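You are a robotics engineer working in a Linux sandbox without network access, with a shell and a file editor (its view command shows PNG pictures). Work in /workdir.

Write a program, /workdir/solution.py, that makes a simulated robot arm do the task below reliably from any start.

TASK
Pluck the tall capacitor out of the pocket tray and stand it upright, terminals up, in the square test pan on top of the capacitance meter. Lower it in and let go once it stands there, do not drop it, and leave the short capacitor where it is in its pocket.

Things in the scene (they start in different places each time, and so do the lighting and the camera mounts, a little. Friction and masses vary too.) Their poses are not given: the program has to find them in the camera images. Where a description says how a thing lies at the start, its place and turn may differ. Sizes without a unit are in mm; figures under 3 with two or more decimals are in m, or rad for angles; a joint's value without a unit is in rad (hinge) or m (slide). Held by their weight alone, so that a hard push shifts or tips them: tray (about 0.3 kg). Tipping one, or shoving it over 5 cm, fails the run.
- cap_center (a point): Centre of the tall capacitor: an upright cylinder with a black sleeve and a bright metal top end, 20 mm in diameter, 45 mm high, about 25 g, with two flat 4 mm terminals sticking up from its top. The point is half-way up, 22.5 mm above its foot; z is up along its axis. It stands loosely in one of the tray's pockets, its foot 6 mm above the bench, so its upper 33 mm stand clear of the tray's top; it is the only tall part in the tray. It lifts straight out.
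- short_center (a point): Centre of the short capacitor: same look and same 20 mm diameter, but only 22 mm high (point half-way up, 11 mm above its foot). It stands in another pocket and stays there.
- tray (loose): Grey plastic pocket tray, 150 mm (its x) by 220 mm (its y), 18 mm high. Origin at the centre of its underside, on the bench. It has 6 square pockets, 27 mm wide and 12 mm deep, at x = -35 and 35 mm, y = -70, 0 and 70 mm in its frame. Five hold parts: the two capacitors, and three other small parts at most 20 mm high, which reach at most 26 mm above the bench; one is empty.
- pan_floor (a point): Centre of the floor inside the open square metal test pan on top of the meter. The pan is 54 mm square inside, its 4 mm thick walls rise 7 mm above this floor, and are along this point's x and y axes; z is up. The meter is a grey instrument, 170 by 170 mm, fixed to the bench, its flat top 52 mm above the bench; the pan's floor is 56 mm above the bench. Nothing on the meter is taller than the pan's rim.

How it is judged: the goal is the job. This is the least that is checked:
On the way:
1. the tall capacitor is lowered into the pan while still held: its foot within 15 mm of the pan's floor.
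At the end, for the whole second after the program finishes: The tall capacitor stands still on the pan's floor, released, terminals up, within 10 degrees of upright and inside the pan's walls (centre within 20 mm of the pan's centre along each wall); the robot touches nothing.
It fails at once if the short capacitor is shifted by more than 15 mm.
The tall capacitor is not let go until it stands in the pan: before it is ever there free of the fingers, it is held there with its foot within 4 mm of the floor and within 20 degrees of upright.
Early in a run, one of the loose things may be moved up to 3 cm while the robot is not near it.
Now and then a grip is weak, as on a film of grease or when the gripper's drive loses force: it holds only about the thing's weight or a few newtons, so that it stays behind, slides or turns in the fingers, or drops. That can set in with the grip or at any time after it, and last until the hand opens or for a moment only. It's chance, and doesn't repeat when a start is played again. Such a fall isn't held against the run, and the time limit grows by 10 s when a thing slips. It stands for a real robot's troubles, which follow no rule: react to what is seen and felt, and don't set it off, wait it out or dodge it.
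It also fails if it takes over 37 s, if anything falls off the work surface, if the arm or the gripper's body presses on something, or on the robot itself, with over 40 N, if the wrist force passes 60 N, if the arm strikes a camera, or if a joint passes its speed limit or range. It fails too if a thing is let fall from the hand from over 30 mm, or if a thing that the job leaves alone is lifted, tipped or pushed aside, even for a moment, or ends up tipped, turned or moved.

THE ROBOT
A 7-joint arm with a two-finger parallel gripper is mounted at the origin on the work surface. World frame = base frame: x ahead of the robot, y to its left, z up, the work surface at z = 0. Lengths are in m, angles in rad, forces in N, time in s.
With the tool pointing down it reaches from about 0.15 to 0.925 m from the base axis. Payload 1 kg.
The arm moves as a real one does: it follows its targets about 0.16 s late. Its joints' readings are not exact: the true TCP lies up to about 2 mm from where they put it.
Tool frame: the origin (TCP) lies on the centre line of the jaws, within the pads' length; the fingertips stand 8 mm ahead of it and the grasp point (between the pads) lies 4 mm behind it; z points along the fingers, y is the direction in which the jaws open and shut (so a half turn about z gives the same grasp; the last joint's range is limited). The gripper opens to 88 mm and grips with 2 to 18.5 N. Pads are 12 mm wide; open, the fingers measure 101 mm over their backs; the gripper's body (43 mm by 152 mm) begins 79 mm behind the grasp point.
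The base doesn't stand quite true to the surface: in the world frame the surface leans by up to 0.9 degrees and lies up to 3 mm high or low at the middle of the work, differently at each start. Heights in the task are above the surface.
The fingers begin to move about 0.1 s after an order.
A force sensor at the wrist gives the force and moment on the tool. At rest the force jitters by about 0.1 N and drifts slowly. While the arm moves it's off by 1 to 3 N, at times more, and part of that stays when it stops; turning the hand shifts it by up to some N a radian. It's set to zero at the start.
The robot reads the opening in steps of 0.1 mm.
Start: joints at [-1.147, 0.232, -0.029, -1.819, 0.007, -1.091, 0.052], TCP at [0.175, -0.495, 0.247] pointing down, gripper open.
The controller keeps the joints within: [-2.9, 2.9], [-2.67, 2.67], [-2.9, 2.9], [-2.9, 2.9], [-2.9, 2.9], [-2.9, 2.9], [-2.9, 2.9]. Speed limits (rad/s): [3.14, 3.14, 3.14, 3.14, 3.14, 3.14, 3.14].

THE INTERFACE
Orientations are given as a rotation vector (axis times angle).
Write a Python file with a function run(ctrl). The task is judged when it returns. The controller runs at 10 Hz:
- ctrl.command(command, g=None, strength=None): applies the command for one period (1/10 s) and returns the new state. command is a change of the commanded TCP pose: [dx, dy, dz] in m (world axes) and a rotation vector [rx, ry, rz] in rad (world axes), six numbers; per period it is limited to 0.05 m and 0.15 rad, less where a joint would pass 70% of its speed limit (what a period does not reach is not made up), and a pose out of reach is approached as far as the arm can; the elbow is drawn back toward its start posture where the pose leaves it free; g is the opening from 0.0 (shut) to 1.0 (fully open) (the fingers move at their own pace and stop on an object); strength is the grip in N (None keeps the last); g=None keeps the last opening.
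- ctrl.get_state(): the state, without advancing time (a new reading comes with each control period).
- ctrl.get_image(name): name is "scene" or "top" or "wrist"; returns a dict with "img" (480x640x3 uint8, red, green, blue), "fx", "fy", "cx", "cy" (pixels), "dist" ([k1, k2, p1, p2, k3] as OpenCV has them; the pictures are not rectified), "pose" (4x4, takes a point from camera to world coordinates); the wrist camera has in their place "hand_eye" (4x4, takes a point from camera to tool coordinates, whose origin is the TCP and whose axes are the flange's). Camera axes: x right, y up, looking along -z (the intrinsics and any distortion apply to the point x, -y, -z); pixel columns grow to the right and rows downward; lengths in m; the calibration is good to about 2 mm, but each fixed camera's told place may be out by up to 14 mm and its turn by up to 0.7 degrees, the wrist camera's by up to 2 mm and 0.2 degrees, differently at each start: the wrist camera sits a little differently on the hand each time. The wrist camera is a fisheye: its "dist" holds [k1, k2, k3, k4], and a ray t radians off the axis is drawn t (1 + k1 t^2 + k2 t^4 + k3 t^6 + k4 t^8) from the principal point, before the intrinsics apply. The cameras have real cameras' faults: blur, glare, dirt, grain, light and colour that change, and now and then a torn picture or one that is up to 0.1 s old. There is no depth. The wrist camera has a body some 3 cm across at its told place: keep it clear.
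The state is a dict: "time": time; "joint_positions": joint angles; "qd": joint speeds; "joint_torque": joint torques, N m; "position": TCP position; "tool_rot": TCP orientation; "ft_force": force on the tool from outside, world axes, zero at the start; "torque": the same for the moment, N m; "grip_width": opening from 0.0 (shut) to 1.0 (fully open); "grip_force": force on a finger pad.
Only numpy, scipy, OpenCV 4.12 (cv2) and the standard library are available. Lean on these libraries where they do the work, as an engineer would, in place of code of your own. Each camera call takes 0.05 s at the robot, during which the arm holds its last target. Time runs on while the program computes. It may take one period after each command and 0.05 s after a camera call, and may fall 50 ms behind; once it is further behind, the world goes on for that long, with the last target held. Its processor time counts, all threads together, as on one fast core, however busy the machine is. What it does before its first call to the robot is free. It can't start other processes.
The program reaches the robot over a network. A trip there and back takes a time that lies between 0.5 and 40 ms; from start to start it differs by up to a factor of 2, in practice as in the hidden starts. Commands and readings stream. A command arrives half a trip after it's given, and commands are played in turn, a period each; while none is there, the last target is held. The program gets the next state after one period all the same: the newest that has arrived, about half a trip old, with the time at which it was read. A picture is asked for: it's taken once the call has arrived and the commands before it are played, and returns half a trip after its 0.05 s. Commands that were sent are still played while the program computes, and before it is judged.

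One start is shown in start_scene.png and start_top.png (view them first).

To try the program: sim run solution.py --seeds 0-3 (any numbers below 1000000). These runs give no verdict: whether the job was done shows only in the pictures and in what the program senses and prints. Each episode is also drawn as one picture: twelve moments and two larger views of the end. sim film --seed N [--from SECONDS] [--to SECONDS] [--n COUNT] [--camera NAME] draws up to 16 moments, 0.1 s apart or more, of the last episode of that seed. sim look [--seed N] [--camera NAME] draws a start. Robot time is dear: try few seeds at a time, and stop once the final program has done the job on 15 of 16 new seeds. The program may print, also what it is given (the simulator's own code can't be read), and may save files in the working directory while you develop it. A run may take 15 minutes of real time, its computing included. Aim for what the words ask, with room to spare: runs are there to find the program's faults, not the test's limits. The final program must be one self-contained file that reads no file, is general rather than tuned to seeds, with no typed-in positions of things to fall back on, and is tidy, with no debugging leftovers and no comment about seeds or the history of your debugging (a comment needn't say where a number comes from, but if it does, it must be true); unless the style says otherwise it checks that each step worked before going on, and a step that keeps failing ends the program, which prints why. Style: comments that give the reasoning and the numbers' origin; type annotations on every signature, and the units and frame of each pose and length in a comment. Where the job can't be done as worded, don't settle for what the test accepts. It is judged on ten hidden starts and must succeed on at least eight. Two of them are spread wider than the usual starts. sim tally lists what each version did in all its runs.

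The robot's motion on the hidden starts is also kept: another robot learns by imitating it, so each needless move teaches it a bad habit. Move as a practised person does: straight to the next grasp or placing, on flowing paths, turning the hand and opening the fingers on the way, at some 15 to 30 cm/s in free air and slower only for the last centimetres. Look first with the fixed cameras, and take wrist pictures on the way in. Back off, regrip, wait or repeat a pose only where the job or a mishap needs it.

View /workdir/start_scene.png

View /workdir/start_top.png

```bash
cd /workdir; ls -la; sim --help; python3 -V; nproc
```

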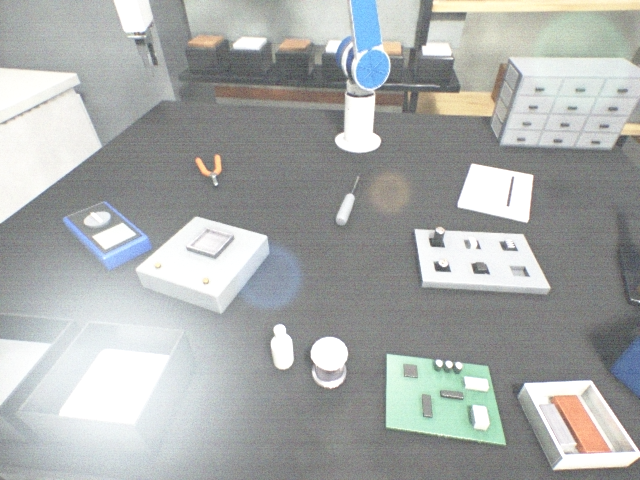

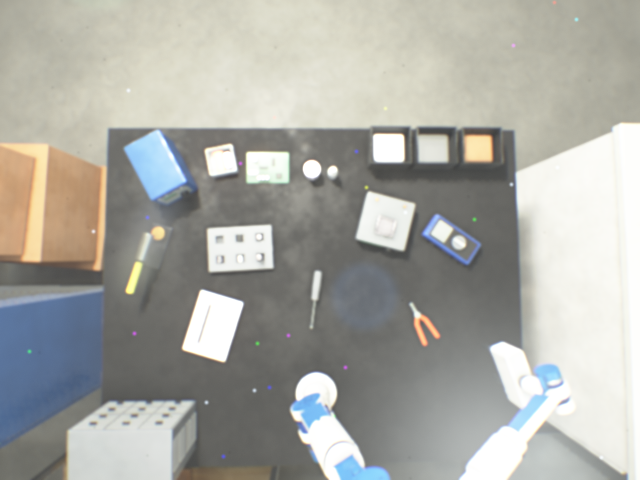

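```text
total 812
drwxr-xr-x  3 agent agent   4096 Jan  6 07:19 .
drwxr-xr-x 23 root  root    4096 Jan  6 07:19 ..
drwxr-xr-x  2 agent agent   4096 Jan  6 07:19 pics
-rw-r--r--  1 agent agent 527409 Jan  1  1970 start_scene.png
-rw-r--r--  1 agent agent 288813 Jan  1  1970 start_top.png
usage: sim [-h] {run,look,film,tally} ...

positional arguments:
  {run,look,film,tally}

options:
  -h, --help            show this help message and exit
Python 3.13.15
4
```

```bash
cd /workdir; sim run --help; sim look --help; sim film --help; ls pics; for s in 1 2 3 4 5 6; do sim look --seed $s; done
```

```text
usage: sim run [-h] [--seeds SEEDS] [--film] program

positional arguments:
  program

options:
  -h, --help     show this help message and exit
  --seeds SEEDS
  --film
usage: sim look [-h] [--seed SEED] [--camera CAMERA]

options:
  -h, --help       show this help message and exit
  --seed SEED
  --camera CAMERA
usage: sim film [-h] [--seed SEED] [--from START] [--to STOP] [--n N]
                [--camera CAMERA]

options:
  -h, --help       show this help message and exit
  --seed SEED
  --from START
  --to STOP
  --n N
  --camera CAMERA
picture: /workdir/pics/look_1.png
picture: /workdir/pics/look_2.png
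picture: /workdir/pics/look_3.png
picture: /workdir/pics/look_4.png
picture: /workdir/pics/look_5.png
picture: /workdir/pics/look_6.png
```

View /workdir/pics/look_1.png

View /workdir/pics/look_2.png

View /workdir/pics/look_3.png

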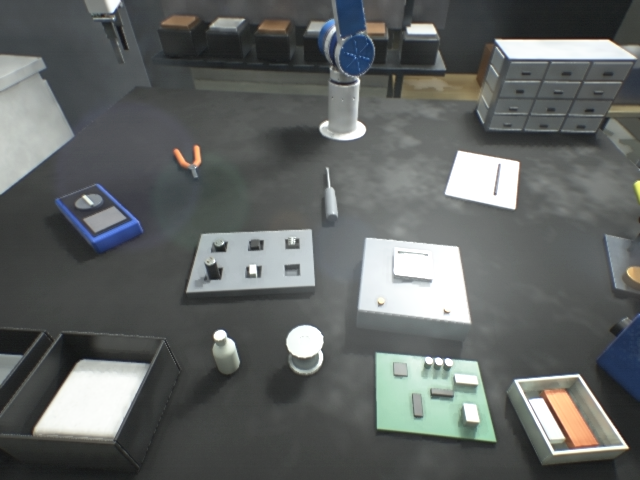

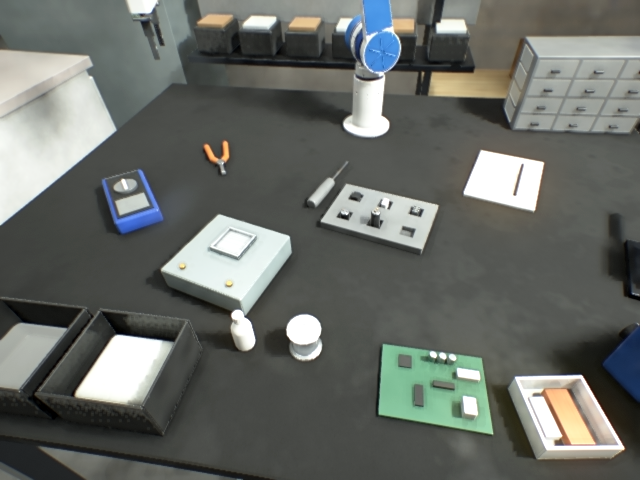

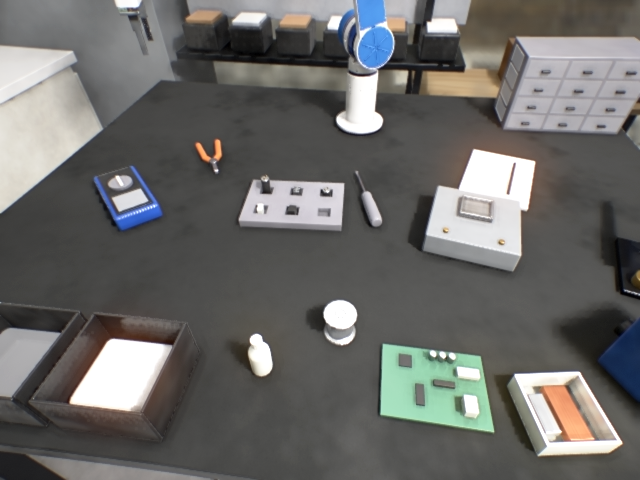

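```bash
cd /workdir; mkdir -p data dev; cat > dev/probe0.py <<'E'
import pickle, time, os, numpy as np
def run(ctrl):
    out={}
    s=ctrl.get_state(); print(s)
    for n in ("scene","top","wrist"):
        out[n]=ctrl.get_image(n)
        print(n,{k:v for k,v in out[n].items() if k!='img'})
    out['state']=s
    i=len([f for f in os.listdir('data') if f.startswith('p0_')])
    pickle.dump(out,open(f'data/p0_{time.time_ns()}.pkl','wb'))
E
sim run dev/probe0.py --seeds 0-1; ls data
```

```text
seed 0: ran (1.47 s)
  peaks (forces smoothed over 0.04 s; joint_speed as a share of its limit): {'wrist_N': 0.01, 'joint_speed': 0.0}
  printed:
    {'time': 0.0, 'joint_positions': array([-1.14649778,  0.23215728, -0.02862733, -1.82031843,  0.00759709,
           -1.0910429 ,  0.05210291]), 'qd': array([-5.54872194e-04, -3.10247878e-04, -2.69768766e-04,  7.18915530e-06,
            7.50404413e-04,  8.01683511e-04, -6.97229643e-05]), 'joint_torque': array([ -0.06940907, -10.80235732,  -0.3660517 ,   5.86846365,
            -0.2285429 ,   0.03567784,   0.02070581]), 'position': array([ 0.17537195, -0.49431397,  0.24578177]), 'tool_rot': array([-2.56509137e+00,  1.81190826e+00,  2.29726315e-03]), 'ft_force': array([0., 0., 0.]), 'torque': array([-0.00352302, -0.00227882, -0.00529918]), 'grip_force': 0.0, 'grip_width': 1.0005447117566952}
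    scene {'fx': 377.7, 'fy': 377.7, 'cx': 326.7, 'cy': 238.5, 'dist': array([0.0532, 0.    , 0.    , 0.    , 0.    ]), 'pose': array([[-0.14657625, -0.68780455,  0.71094324,  1.05873628],
           [ 0.98898983, -0.1166875 ,  0.09101181,  0.05662352],
           [ 0.02035986,  0.71645581,  0.69733532,  0.56599299],
           [ 0.        ,  0.        ,  0.        ,  1.        ]])}
    top {'fx': 334.8571428571429, 'fy': 334.8571428571429, 'cx': 323.7857142857143, 'cy': 239.5, 'dist': array([-0.0212,  0.    ,  0.    ,  0.    ,  0.    ]), 'pose': array([[-0.01304065,  0.99742083, -0.07058066,  0.48668329],
           [-0.99989179, -0.01348838, -0.00587065, -0.0282344 ],
           [-0.00680752,  0.07049647,  0.9974888 ,  1.20695716],
           [ 0.        ,  0.        ,  0.        ,  1.        ]])}
    wrist {'fx': 419.3, 'fy': 419.0, 'cx': 319.5, 'cy': 239.5, 'dist': array([-0.012,  0.   ,  0.   ,  0.   ]), 'hand_eye': array([[-7.78924044e-04,  9.58703101e-01,  2.84407730e-01,
             7.65818620e-02],
           [ 9.99999544e-01,  5.89479597e-04,  7.51694655e-04,
            -3.21245599e-03],
           [ 5.52999443e-04,  2.84408186e-01, -9.58703123e-01,
            -1.38753622e-01],
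           [ 0.00000000e+00,  0.00000000e+00,  0.00000000e+00,
             1.00000000e+00]])}
seed 1: ran (1.47 s)
  peaks (forces smoothed over 0.04 s; joint_speed as a share of its limit): {'wrist_N': 0.01, 'joint_speed': 0.0}
  printed:
    {'time': 0.0, 'joint_positions': array([-1.14651013,  0.23216215, -0.02864663, -1.8203196 ,  0.00758544,
           -1.09103121,  0.05209915]), 'qd': array([-4.36179455e-04, -1.06000948e-04,  6.73316927e-04,  7.33830501e-04,
            4.26799421e-04,  4.43847708e-05,  6.70387619e-04]), 'joint_torque': array([  0.10277725, -10.83750153,  -0.26345171,   5.88160708,
            -0.195586  ,   0.03901207,   0.02029167]), 'position': array([ 0.17535459, -0.49432213,  0.24577959]), 'tool_rot': array([-2.56508425e+00,  1.81194552e+00,  2.30205792e-03]), 'ft_force': array([0., 0., 0.]), 'torque': array([ 0.00522929, -0.01196437,  0.00353978]), 'grip_force': 0.0, 'grip_width': 1.0005447117566952}
    scene {'fx': 377.7, 'fy': 377.7, 'cx': 326.7, 'cy': 238.5, 'dist': array([0.0532, 0.    , 0.    , 0.    , 0.    ]), 'pose': array([[-0.09035538, -0.66359569,  0.74261474,  1.07120736],
           [ 0.9958483 , -0.06847437,  0.05997855,  0.04269047],
           [ 0.01104857,  0.74495102,  0.66702767,  0.51029518],
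           [ 0.        ,  0.        ,  0.        ,  1.        ]])}
    top {'fx': 334.8571428571429, 'fy': 334.8571428571429, 'cx': 323.7857142857143, 'cy': 239.5, 'dist': array([-0.0212,  0.    ,  0.    ,  0.    ,  0.    ]), 'pose': array([[-0.0199505 ,  0.99741676, -0.06900563,  0.47412254],
           [-0.9997797 , -0.02035274, -0.00513099, -0.00356199],
           [-0.00652219,  0.06888806,  0.99760308,  1.22005948],
           [ 0.        ,  0.        ,  0.        ,  1.        ]])}
    wrist {'fx': 419.3, 'fy': 419.0, 'cx': 319.5, 'cy': 239.5, 'dist': array([-0.012,  0.   ,  0.   ,  0.   ]), 'hand_eye': array([[-7.78924044e-04,  9.58703101e-01,  2.84407730e-01,
             7.65819782e-02],
           [ 9.99999544e-01,  5.89479597e-04,  7.51694655e-04,
            -3.21382258e-03],
           [ 5.52999443e-04,  2.84408186e-01, -9.58703123e-01,
            -1.38752996e-01],
           [ 0.00000000e+00,  0.00000000e+00,  0.00000000e+00,
             1.00000000e+00]])}
2 run
p0_1799220041051670531.pkl
p0_1799220041173184528.pkl
```

```bash
cd /workdir; cat > dev/v0.py <<'E'
import pickle,glob,cv2,numpy as np
for i,f in enumerate(sorted(glob.glob('data/p0_*'))):
    d=pickle.load(open(f,'rb'))
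    cv2.imwrite(f'pics/t{i}.png',np.vstack([np.hstack([d[n]['img'] for n in ('scene','top')]),np.hstack([d['wrist']['img'],cv2.resize(d['top']['img'][140:320,180:420],(640,480),interpolation=cv2.INTER_CUBIC)])])[:,:,::-1])
E
python3 dev/v0.py; for s in 7 8 9 10 11 12 13 14 15 16 17 18; do sim look --seed $s >/dev/null; done; python3 -c "
import cv2,numpy as np
im=[cv2.imread(f'pics/look_{s}.png')[100:400,60:600] for s in range(4,19)]
cv2.imwrite('pics/m.png',np.vstack([np.hstack(im[i*3:i*3+3]) for i in range(5)]))"; ls pics
```

View /workdir/pics/t0.png

View /workdir/pics/m.png

```text
look_1.png
look_10.png
look_11.png
look_12.png
look_13.png
look_14.png
look_15.png
look_16.png
look_17.png
look_18.png
look_2.png
look_3.png
look_4.png
look_5.png
look_6.png
look_7.png
look_8.png
look_9.png
m.png
t0.png
t1.png
```

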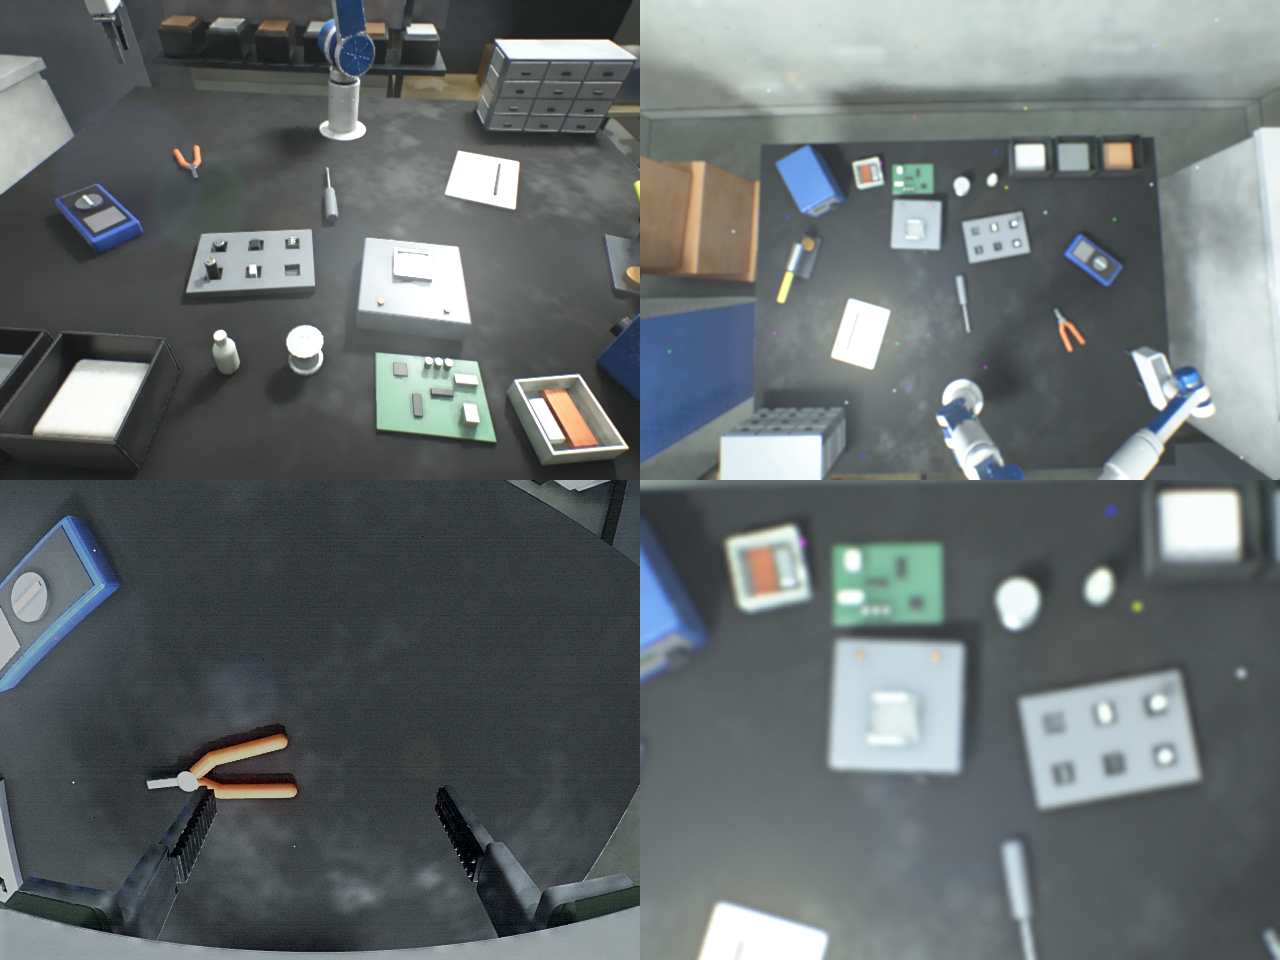

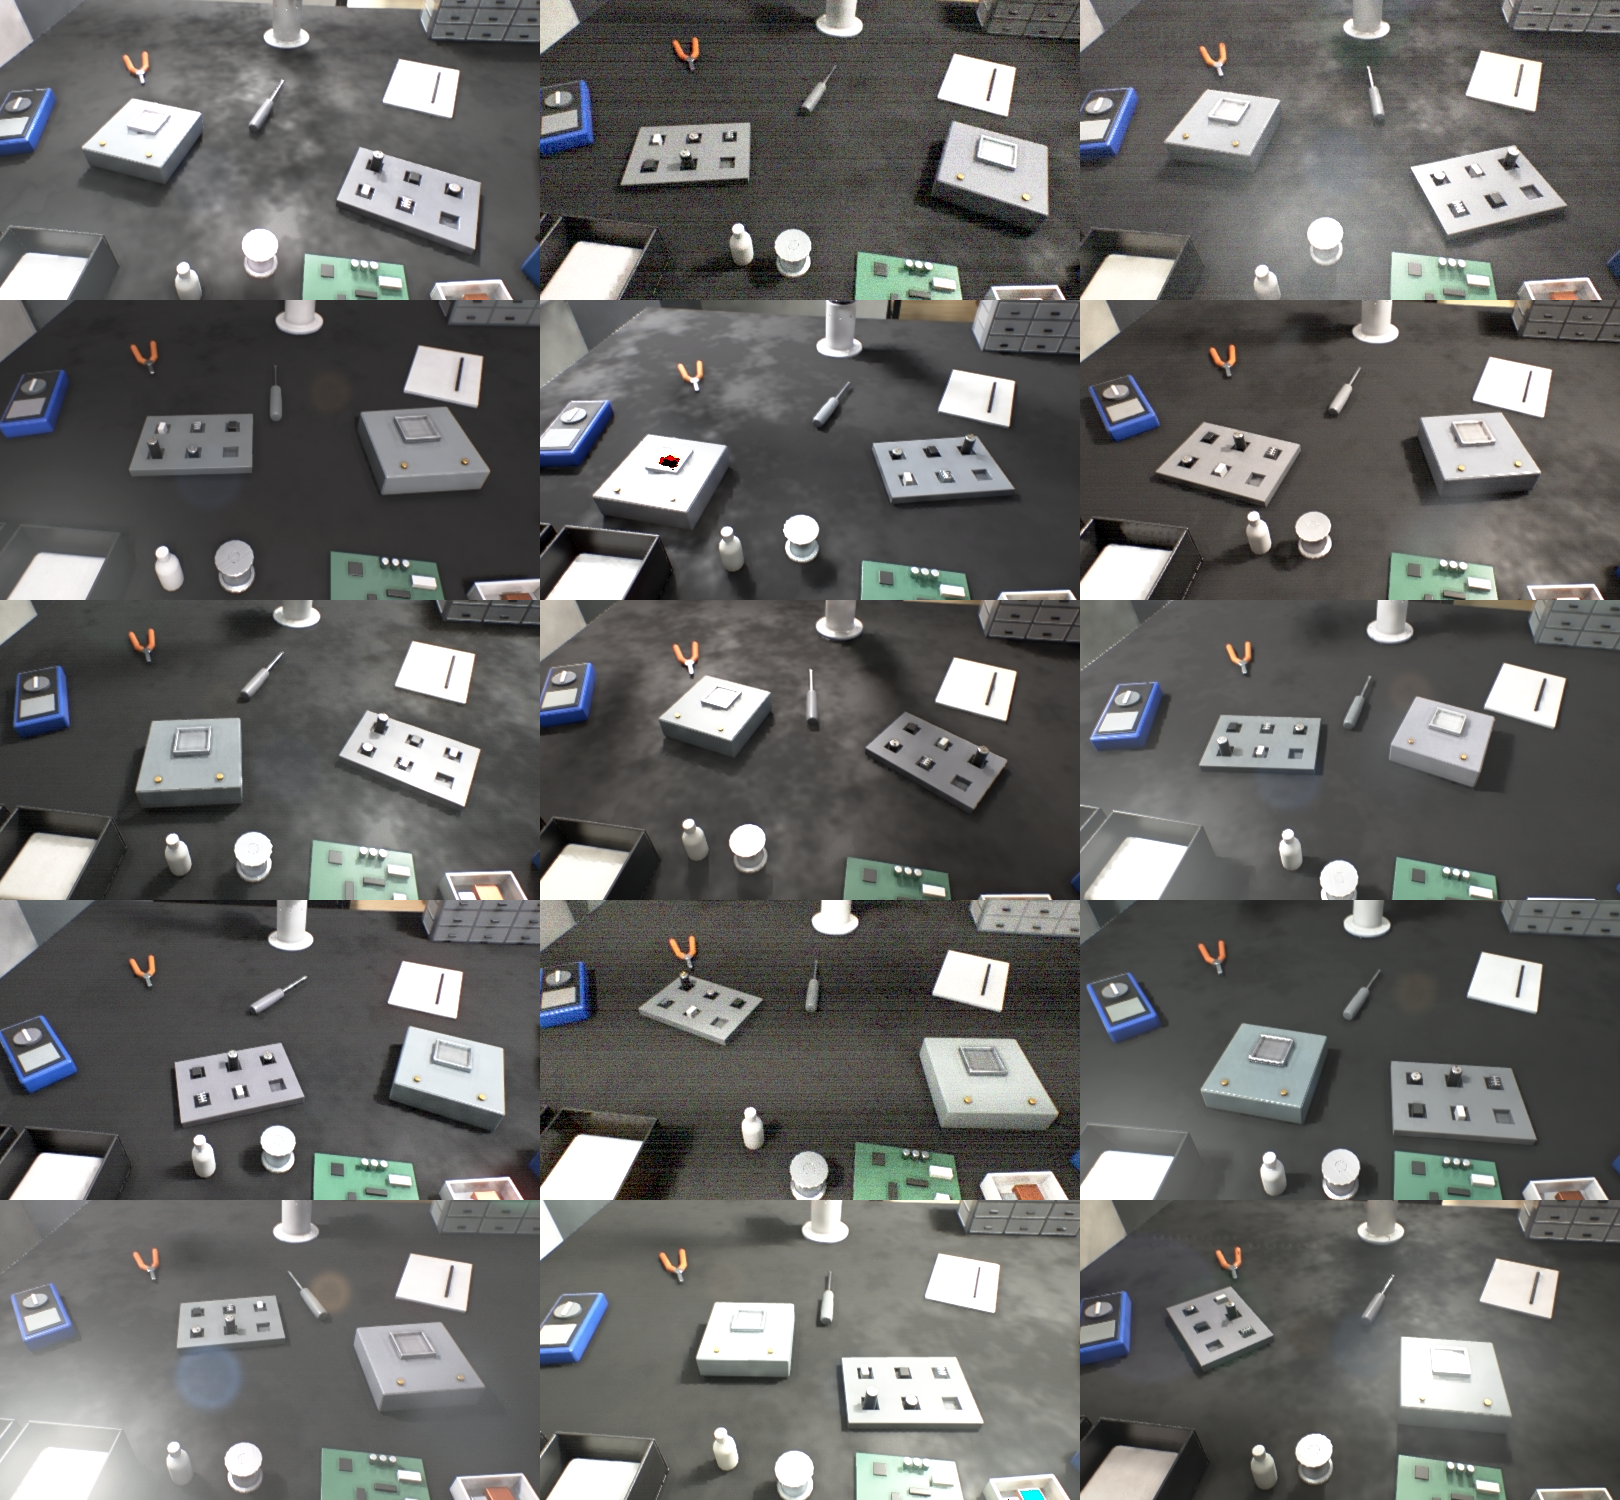

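```bash
cd /workdir; mkdir -p data/look; for s in $(seq 1 18); do cp pics/look_$s.png data/look/scene_$s.png; done; for s in $(seq 4 19); do sim look --seed $s --camera top; done | tail -1;  ls pics | head -50
```

```text
picture: /workdir/pics/look_34.png
look_1.png
look_10.png
look_11.png
look_12.png
look_13.png
look_14.png
look_15.png
look_16.png
look_17.png
look_18.png
look_19.png
look_2.png
look_20.png
look_21.png
look_22.png
look_23.png
look_24.png
look_25.png
look_26.png
look_27.png
look_28.png
look_29.png
look_3.png
look_30.png
look_31.png
look_32.png
look_33.png
look_34.png
look_4.png
look_5.png
look_6.png
look_7.png
look_8.png
look_9.png
m.png
t0.png
t1.png
```

```bash
cd /workdir; for s in $(seq 4 19); do cp pics/look_$((s+15)).png data/look/top_$s.png; done; python3 -c "
import cv2,numpy as np
im=[cv2.imread(f'data/look/top_{s}.png')[100:400,110:520] for s in range(4,20)]
cv2.imwrite('pics/m.png',np.vstack([np.hstack(im[i*4:i*4+4]) for i in range(4)]))"
```

View /workdir/pics/m.png

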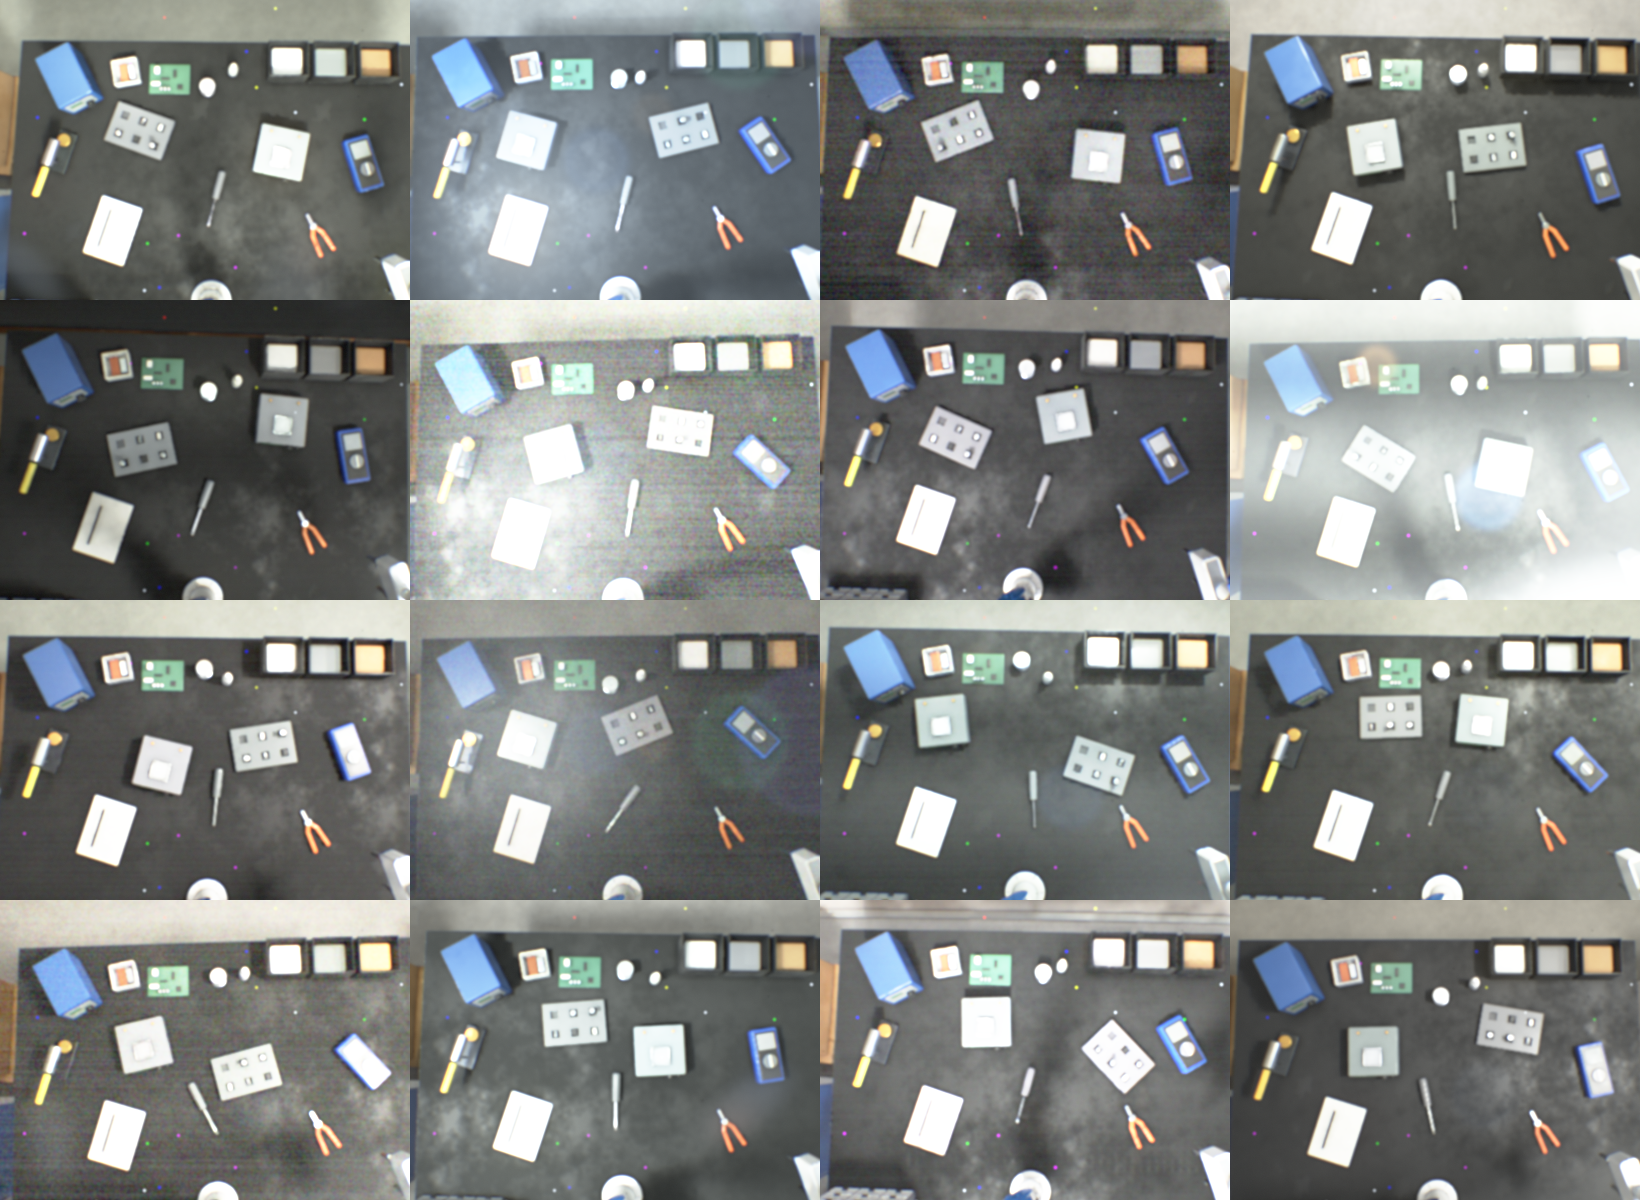

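```bash
cd /workdir; cat > dev/base.py <<'E'
from __future__ import annotations
from dataclasses import dataclass
from typing import Any
import cv2, numpy as np
from scipy.spatial.transform import Rotation
cv2.setNumThreads(1)
TRAY_SIZE=(0.150,0.220); TRAY_TOP=0.018; POCKET=0.027
POCKETS=np.array([(x,y) for x in (-.035,.035) for y in (-.07,0,.07)])
METER_SIZE=(0.17,0.17); METER_TOP=0.052
def rot2(a): return np.array([[np.cos(a),-np.sin(a)],[np.sin(a),np.cos(a)]])
class View:
    def __init__(s,shot,pose):
        s.rgb=shot['img']; s.fisheye='hand_eye' in shot
        s.K=np.array([[shot['fx'],0,shot['cx']],[0,shot['fy'],shot['cy']],[0,0,1.]]); s.dist=np.asarray(shot['dist'],float)
        s.R=(pose[:3,:3]*[1,-1,-1]).T; s.eye=pose[:3,3].copy()
        s.grey=cv2.GaussianBlur(s.rgb.astype(np.float32).mean(2),(0,0),0.8)
    def project(s,p):
        c=((np.asarray(p,float)-s.eye)@s.R.T); sh=c.shape[:-1]
        f=cv2.fisheye.projectPoints if s.fisheye else cv2.projectPoints
        return f(c.reshape(-1,1,3),np.zeros(3),np.zeros(3),s.K,s.dist)[0].reshape(*sh,2)
    def plan(s,centre,half,res,yaw=0.,img=None):
        n=np.round(np.asarray(half)/res).astype(int)
        ax=np.vstack([rot2(yaw),[0,0]])*res
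        H=s.R@np.column_stack([ax,centre-ax@n-s.eye])
        f=cv2.fisheye.initUndistortRectifyMap if s.fisheye else cv2.initUndistortRectifyMap
        mx,my=f(s.K,s.dist,np.eye(3),np.linalg.inv(H),tuple(int(v) for v in 2*n+1),cv2.CV_32FC1)
        return cv2.remap(s.grey if img is None else img,mx,my,cv2.INTER_LINEAR,borderMode=cv2.BORDER_REPLICATE)
def edge_field(plan,soft=2.0):
    g=cv2.GaussianBlur(plan,(0,0),0.8)
    f=np.dstack([cv2.Sobel(g,cv2.CV_32F,1,0,scale=1/8),cv2.Sobel(g,cv2.CV_32F,0,1,scale=1/8)])
    return f/np.sqrt((f**2).sum(2,keepdims=True)+soft**2)
def box(c,size,step):
    pts=[];nr=[]
    for k in (0,1):
        t=np.linspace(-.5,.5,max(3,int(size[1-k]/step)+2))[1:-1]*size[1-k]
        for sg in (-1,1):
            p=np.zeros((len(t),2));p[:,k]=sg*size[k]/2;p[:,1-k]=t;n=np.zeros_like(p);n[:,k]=-sg
            pts.append(p+c);nr.append(n)
    return np.vstack(pts),np.vstack(nr)
def template(size,pockets,yaw,res):
    n=int(np.hypot(*size)/2/res)+2
    T=np.zeros((2*n+1,2*n+1,2),np.float32)
    for c,sz,w in [((0,0),size,1.)]+[(p,(POCKET+.004,)*2,-.8) for p in pockets]:
        p,nr=box(np.array(c),sz,.001); ij=np.round(p@rot2(yaw).T/res).astype(int)+n
        np.add.at(T,(ij[:,1],ij[:,0]),w*nr@rot2(yaw).T)
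    return T/np.linalg.norm(T,axis=2).sum()
def score_maps(view,size,pockets,centre,half,res,yaws):
    Ts=[template(size,pockets,y,res) for y in yaws]; m=len(Ts[0])//2
    F=edge_field(view.plan(centre,np.asarray(half)+m*res,res))
    return np.array([cv2.matchTemplate(F,T,cv2.TM_CCORR) for T in Ts])
def coarse(views,size,pockets,z,period):
    res=.005;centre=np.array([.5,0,z]);half=np.array([.35,.55]);yaws=np.arange(-period/2,period/2-1e-6,np.radians(5))
    S=[score_maps(v,size,pockets,centre,half,res,yaws) for v in views]
    k=np.ones((9,9),np.uint8)
    tot=np.array([sum(cv2.dilate(s[i],k) for s in S) for i in range(len(yaws))])
    a,r,c=np.unravel_index(tot.argmax(),tot.shape)
    out=[]
    for s in S:
        w=s[a,max(r-4,0):r+5,max(c-4,0):c+5]; rr,cc=np.unravel_index(w.argmax(),w.shape)
        out.append((centre[:2]-half+res*np.array([cc+max(c-4,0),rr+max(r-4,0)]),yaws[a],w.max()))
    t=tot.max(0); t[max(r-20,0):r+21,max(c-20,0):c+21]=0
    return out,tot.max(),t.max()
E
cat > dev/t1.py <<'E'
import sys,pickle,glob,time; sys.path.insert(0,'dev')
from base import *
np.set_printoptions(precision=3,suppress=True)
D=[pickle.load(open(f,'rb')) for f in sorted(glob.glob('data/p0_*'))]
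for d in D:
    V=[View(d[n],d[n]['pose']) for n in('scene','top')]
    t=time.process_time();print(coarse(V,TRAY_SIZE,POCKETS,TRAY_TOP,np.pi));print(coarse(V,METER_SIZE,[],METER_TOP,np.pi/2),time.process_time()-t)
E
python3 dev/t1.py
```

```text
([(array([ 0.59, -0.13]), np.float64(0.17453292519943098), np.float32(0.9418758)), (array([ 0.56, -0.11]), np.float64(0.17453292519943098), np.float32(0.8097409))], np.float32(1.7516167), np.float32(1.1779487))
([(array([0.635, 0.15 ]), np.float64(-0.08726646259971638), np.float32(0.98698616)), (array([0.615, 0.17 ]), np.float64(-0.08726646259971638), np.float32(0.98702383))], np.float32(1.97401), np.float32(1.2052982)) 0.5143807990000001
([(array([0.455, 0.17 ]), np.float64(-1.7763568394002505e-15), np.float32(0.89865565)), (array([0.49 , 0.165]), np.float64(-1.7763568394002505e-15), np.float32(0.8081906))], np.float32(1.7068462), np.float32(1.2028434))
([(array([ 0.5 , -0.28]), np.float64(0.1745329251994331), np.float32(0.9829875)), (array([ 0.52, -0.27]), np.float64(0.1745329251994331), np.float32(0.97090113))], np.float32(1.9538887), np.float32(1.5115566)) 0.5988932009999999
```

```bash
cd /workdir; cat > dev/probe1_tail.py <<'E'
import pickle,time
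def fine(view,size,pockets,xy,yaw,z):
    res=.002;yaws=yaw+np.radians(np.arange(-4,4.1,1));half=np.array([.012,.012])
    S=score_maps(view,size,pockets,np.r_[xy,z],half,res,yaws)
    a,r,c=np.unravel_index(S.argmax(),S.shape)
    return xy-half+res*np.array([c,r]),yaws[a]
def samp(view,p):
    uv=view.project(p).astype(np.float32).reshape(1,-1,2)
    return cv2.remap(view.grey,uv,None,cv2.INTER_LINEAR)[0]
def tall(view,xy,yaw):
    out=[]
    for p in POCKETS@rot2(yaw).T+xy:
        d=view.eye[:2]-p;d/=np.linalg.norm(d);t=np.array([-d[1],d[0]])
        sl=samp(view,np.array([[*(p+.009*d+u*t),z] for u in(-.004,0,.004) for z in np.linspace(.022,.046,9)]))
        out.append(np.percentile(sl,80))
    return np.array(out)
def run(ctrl):
    log=[]
    def img(n):
        s=ctrl.get_image(n);log.append(('img',n,s,ctrl.get_state()));return s
    s=ctrl.get_state();log.append(('s',s))
    V=[View(x,x['pose']) for x in(img('scene'),img('top'))]
    T=coarse(V,TRAY_SIZE,POCKETS,TRAY_TOP,np.pi);M=coarse(V,METER_SIZE,[],METER_TOP,np.pi/2);print(T,M)
    xy,yaw=fine(V[0],TRAY_SIZE,POCKETS,*T[0][0][:2],TRAY_TOP);sc=tall(V[0],xy,yaw);print(sc)
    cap=POCKETS[sc.argmin()]@rot2(yaw).T+(xy+T[0][1][0])/2
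    met=(M[0][0][0]+M[0][1][0])/2-[.02,0]
    st={'p':s['position'].copy(),'R':Rotation.from_rotvec(s['tool_rot'])}
    def go(path,dur,g,shots):
        p0=st['p'].copy();R0=st['R'];b=np.arctan2(path[-1][1],path[-1][0])
        R1=Rotation.from_euler('z',b)*Rotation.from_euler('x',np.pi);rv=(R1*R0.inv()).as_rotvec()
        n=int(dur*10);P=[p0]+[np.array(x) for x in path]
        for i in range(1,n+1):
            u=i/n;u=u*u*(3-2*u);Q=P
            while len(Q)>1:Q=[a*(1-u)+b*u for a,b in zip(Q,Q[1:])]
            R=Rotation.from_rotvec(rv*u)*R0
            s=ctrl.command(np.r_[Q[0]-st['p'],(R*st['R'].inv()).as_rotvec()],g=g);st['p']=Q[0];st['R']=R
            log.append(('c',st['p'].copy(),R.as_rotvec(),s))
            if n-i in shots: img('wrist')
    go([[*cap,.25],[*cap,.14]],np.linalg.norm(cap-st['p'][:2])/.2+.3,.5,(14,10,6,3,0))
    go([[*cap,.075]],.8,.5,(4,));go([[*cap,.075]],.5,.5,(0,))
    go([[*cap,.2],[*met,.22],[*met,.12]],2.6,.23,(14,10,6,3,0));go([[*met,.12]],.5,.23,(0,))
    f=f'data/p1_{time.time_ns()}.pkl';pickle.dump(log,open(f,'wb'));print(f)
E
cat dev/base.py dev/probe1_tail.py > dev/probe1.py; sim run dev/probe1.py --seeds 8-11
```

```text
seed 8: ran (11.41 s, 0.41 s of it while the program computed)
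  peaks (forces smoothed over 0.04 s; joint_speed as a share of its limit): {'wrist_N': 1.03, 'joint_speed': 0.21}
  printed:
    ([(array([0.54 , 0.225]), np.float64(0.26179938779914735), np.float32(0.90486157)), (array([0.525, 0.225]), np.float64(0.26179938779914735), np.float32(0.81052995))], np.float32(1.7153915), np.float32(1.2214235)) ([(array([ 0.65 , -0.265]), np.float64(-0.08726646259971638), np.float32(0.99231076)), (array([ 0.635, -0.275]), np.float64(-0.08726646259971638), np.float32(0.989879))], np.float32(1.9821898), np.float32(1.2319742))
    [187.71965  135.28311   56.641254 249.8813   209.27696  172.6917  ]
    data/p1_1799220339319462880.pkl
seed 9: ran (9.73 s, 0.42 s of it while the program computed)
  peaks (forces smoothed over 0.04 s; joint_speed as a share of its limit): {'wrist_N': 0.77, 'joint_speed': 0.18}
  printed:
    ([(array([ 0.59 , -0.215]), np.float64(-0.17453292519943453), np.float32(0.9096792)), (array([ 0.605, -0.215]), np.float64(-0.17453292519943453), np.float32(0.8270506))], np.float32(1.7367299), np.float32(1.0915174)) ([(array([0.515, 0.235]), np.float64(0.2617993877991496), np.float32(0.9873735)), (array([0.535, 0.24 ]), np.float64(0.2617993877991496), np.float32(0.96343726))], np.float32(1.9508107), np.float32(1.2745903))
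    [161.21512   46.726852 197.45807  186.93413  252.76033  146.89816 ]
    data/p1_1799220337739155482.pkl
seed 10: ran (11.1 s, 0.39 s of it while the program computed)
  peaks (forces smoothed over 0.04 s; joint_speed as a share of its limit): {'wrist_N': 0.67, 'joint_speed': 0.19}
  printed:
    ([(array([0.54 , 0.275]), np.float64(-0.3490658503988673), np.float32(0.900545)), (array([0.54 , 0.265]), np.float64(-0.3490658503988673), np.float32(0.81245613))], np.float32(1.7130011), np.float32(1.2037687)) ([(array([ 0.63 , -0.115]), np.float64(0.1745329251994331), np.float32(0.97773933)), (array([ 0.625, -0.125]), np.float64(0.1745329251994331), np.float32(0.9808366))], np.float32(1.958576), np.float32(1.354506))
    [ 64.202805 229.3356   253.66533  254.18486  253.88599  227.22823 ]
    data/p1_1799220338243903851.pkl
seed 11: ran (11.65 s, 0.44 s of it while the program computed)
  peaks (forces smoothed over 0.04 s; joint_speed as a share of its limit): {'wrist_N': 0.89, 'joint_speed': 0.2}
  printed:
    ([(array([0.505, 0.23 ]), np.float64(-0.5235987755983), np.float32(0.88309956)), (array([0.485, 0.24 ]), np.float64(-0.5235987755983), np.float32(0.81838393))], np.float32(1.7014835), np.float32(1.1411159)) ([(array([ 0.47 , -0.215]), np.float64(-0.26179938779914935), np.float32(0.9748993)), (array([ 0.455, -0.21 ]), np.float64(-0.26179938779914935), np.float32(0.96720296))], np.float32(1.9421022), np.float32(1.3810214))
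    [108.638565 221.44038   30.939768 192.61633  158.5419   109.14403 ]
    data/p1_1799220338860019472.pkl
seed 8 drawn, picture: /workdir/pics/film_6_8.png
seed 9 drawn, picture: /workdir/pics/film_6_9.png
seed 10 drawn, picture: /workdir/pics/film_6_10.png
seed 11 drawn, picture: /workdir/pics/film_6_11.png
4 run
```

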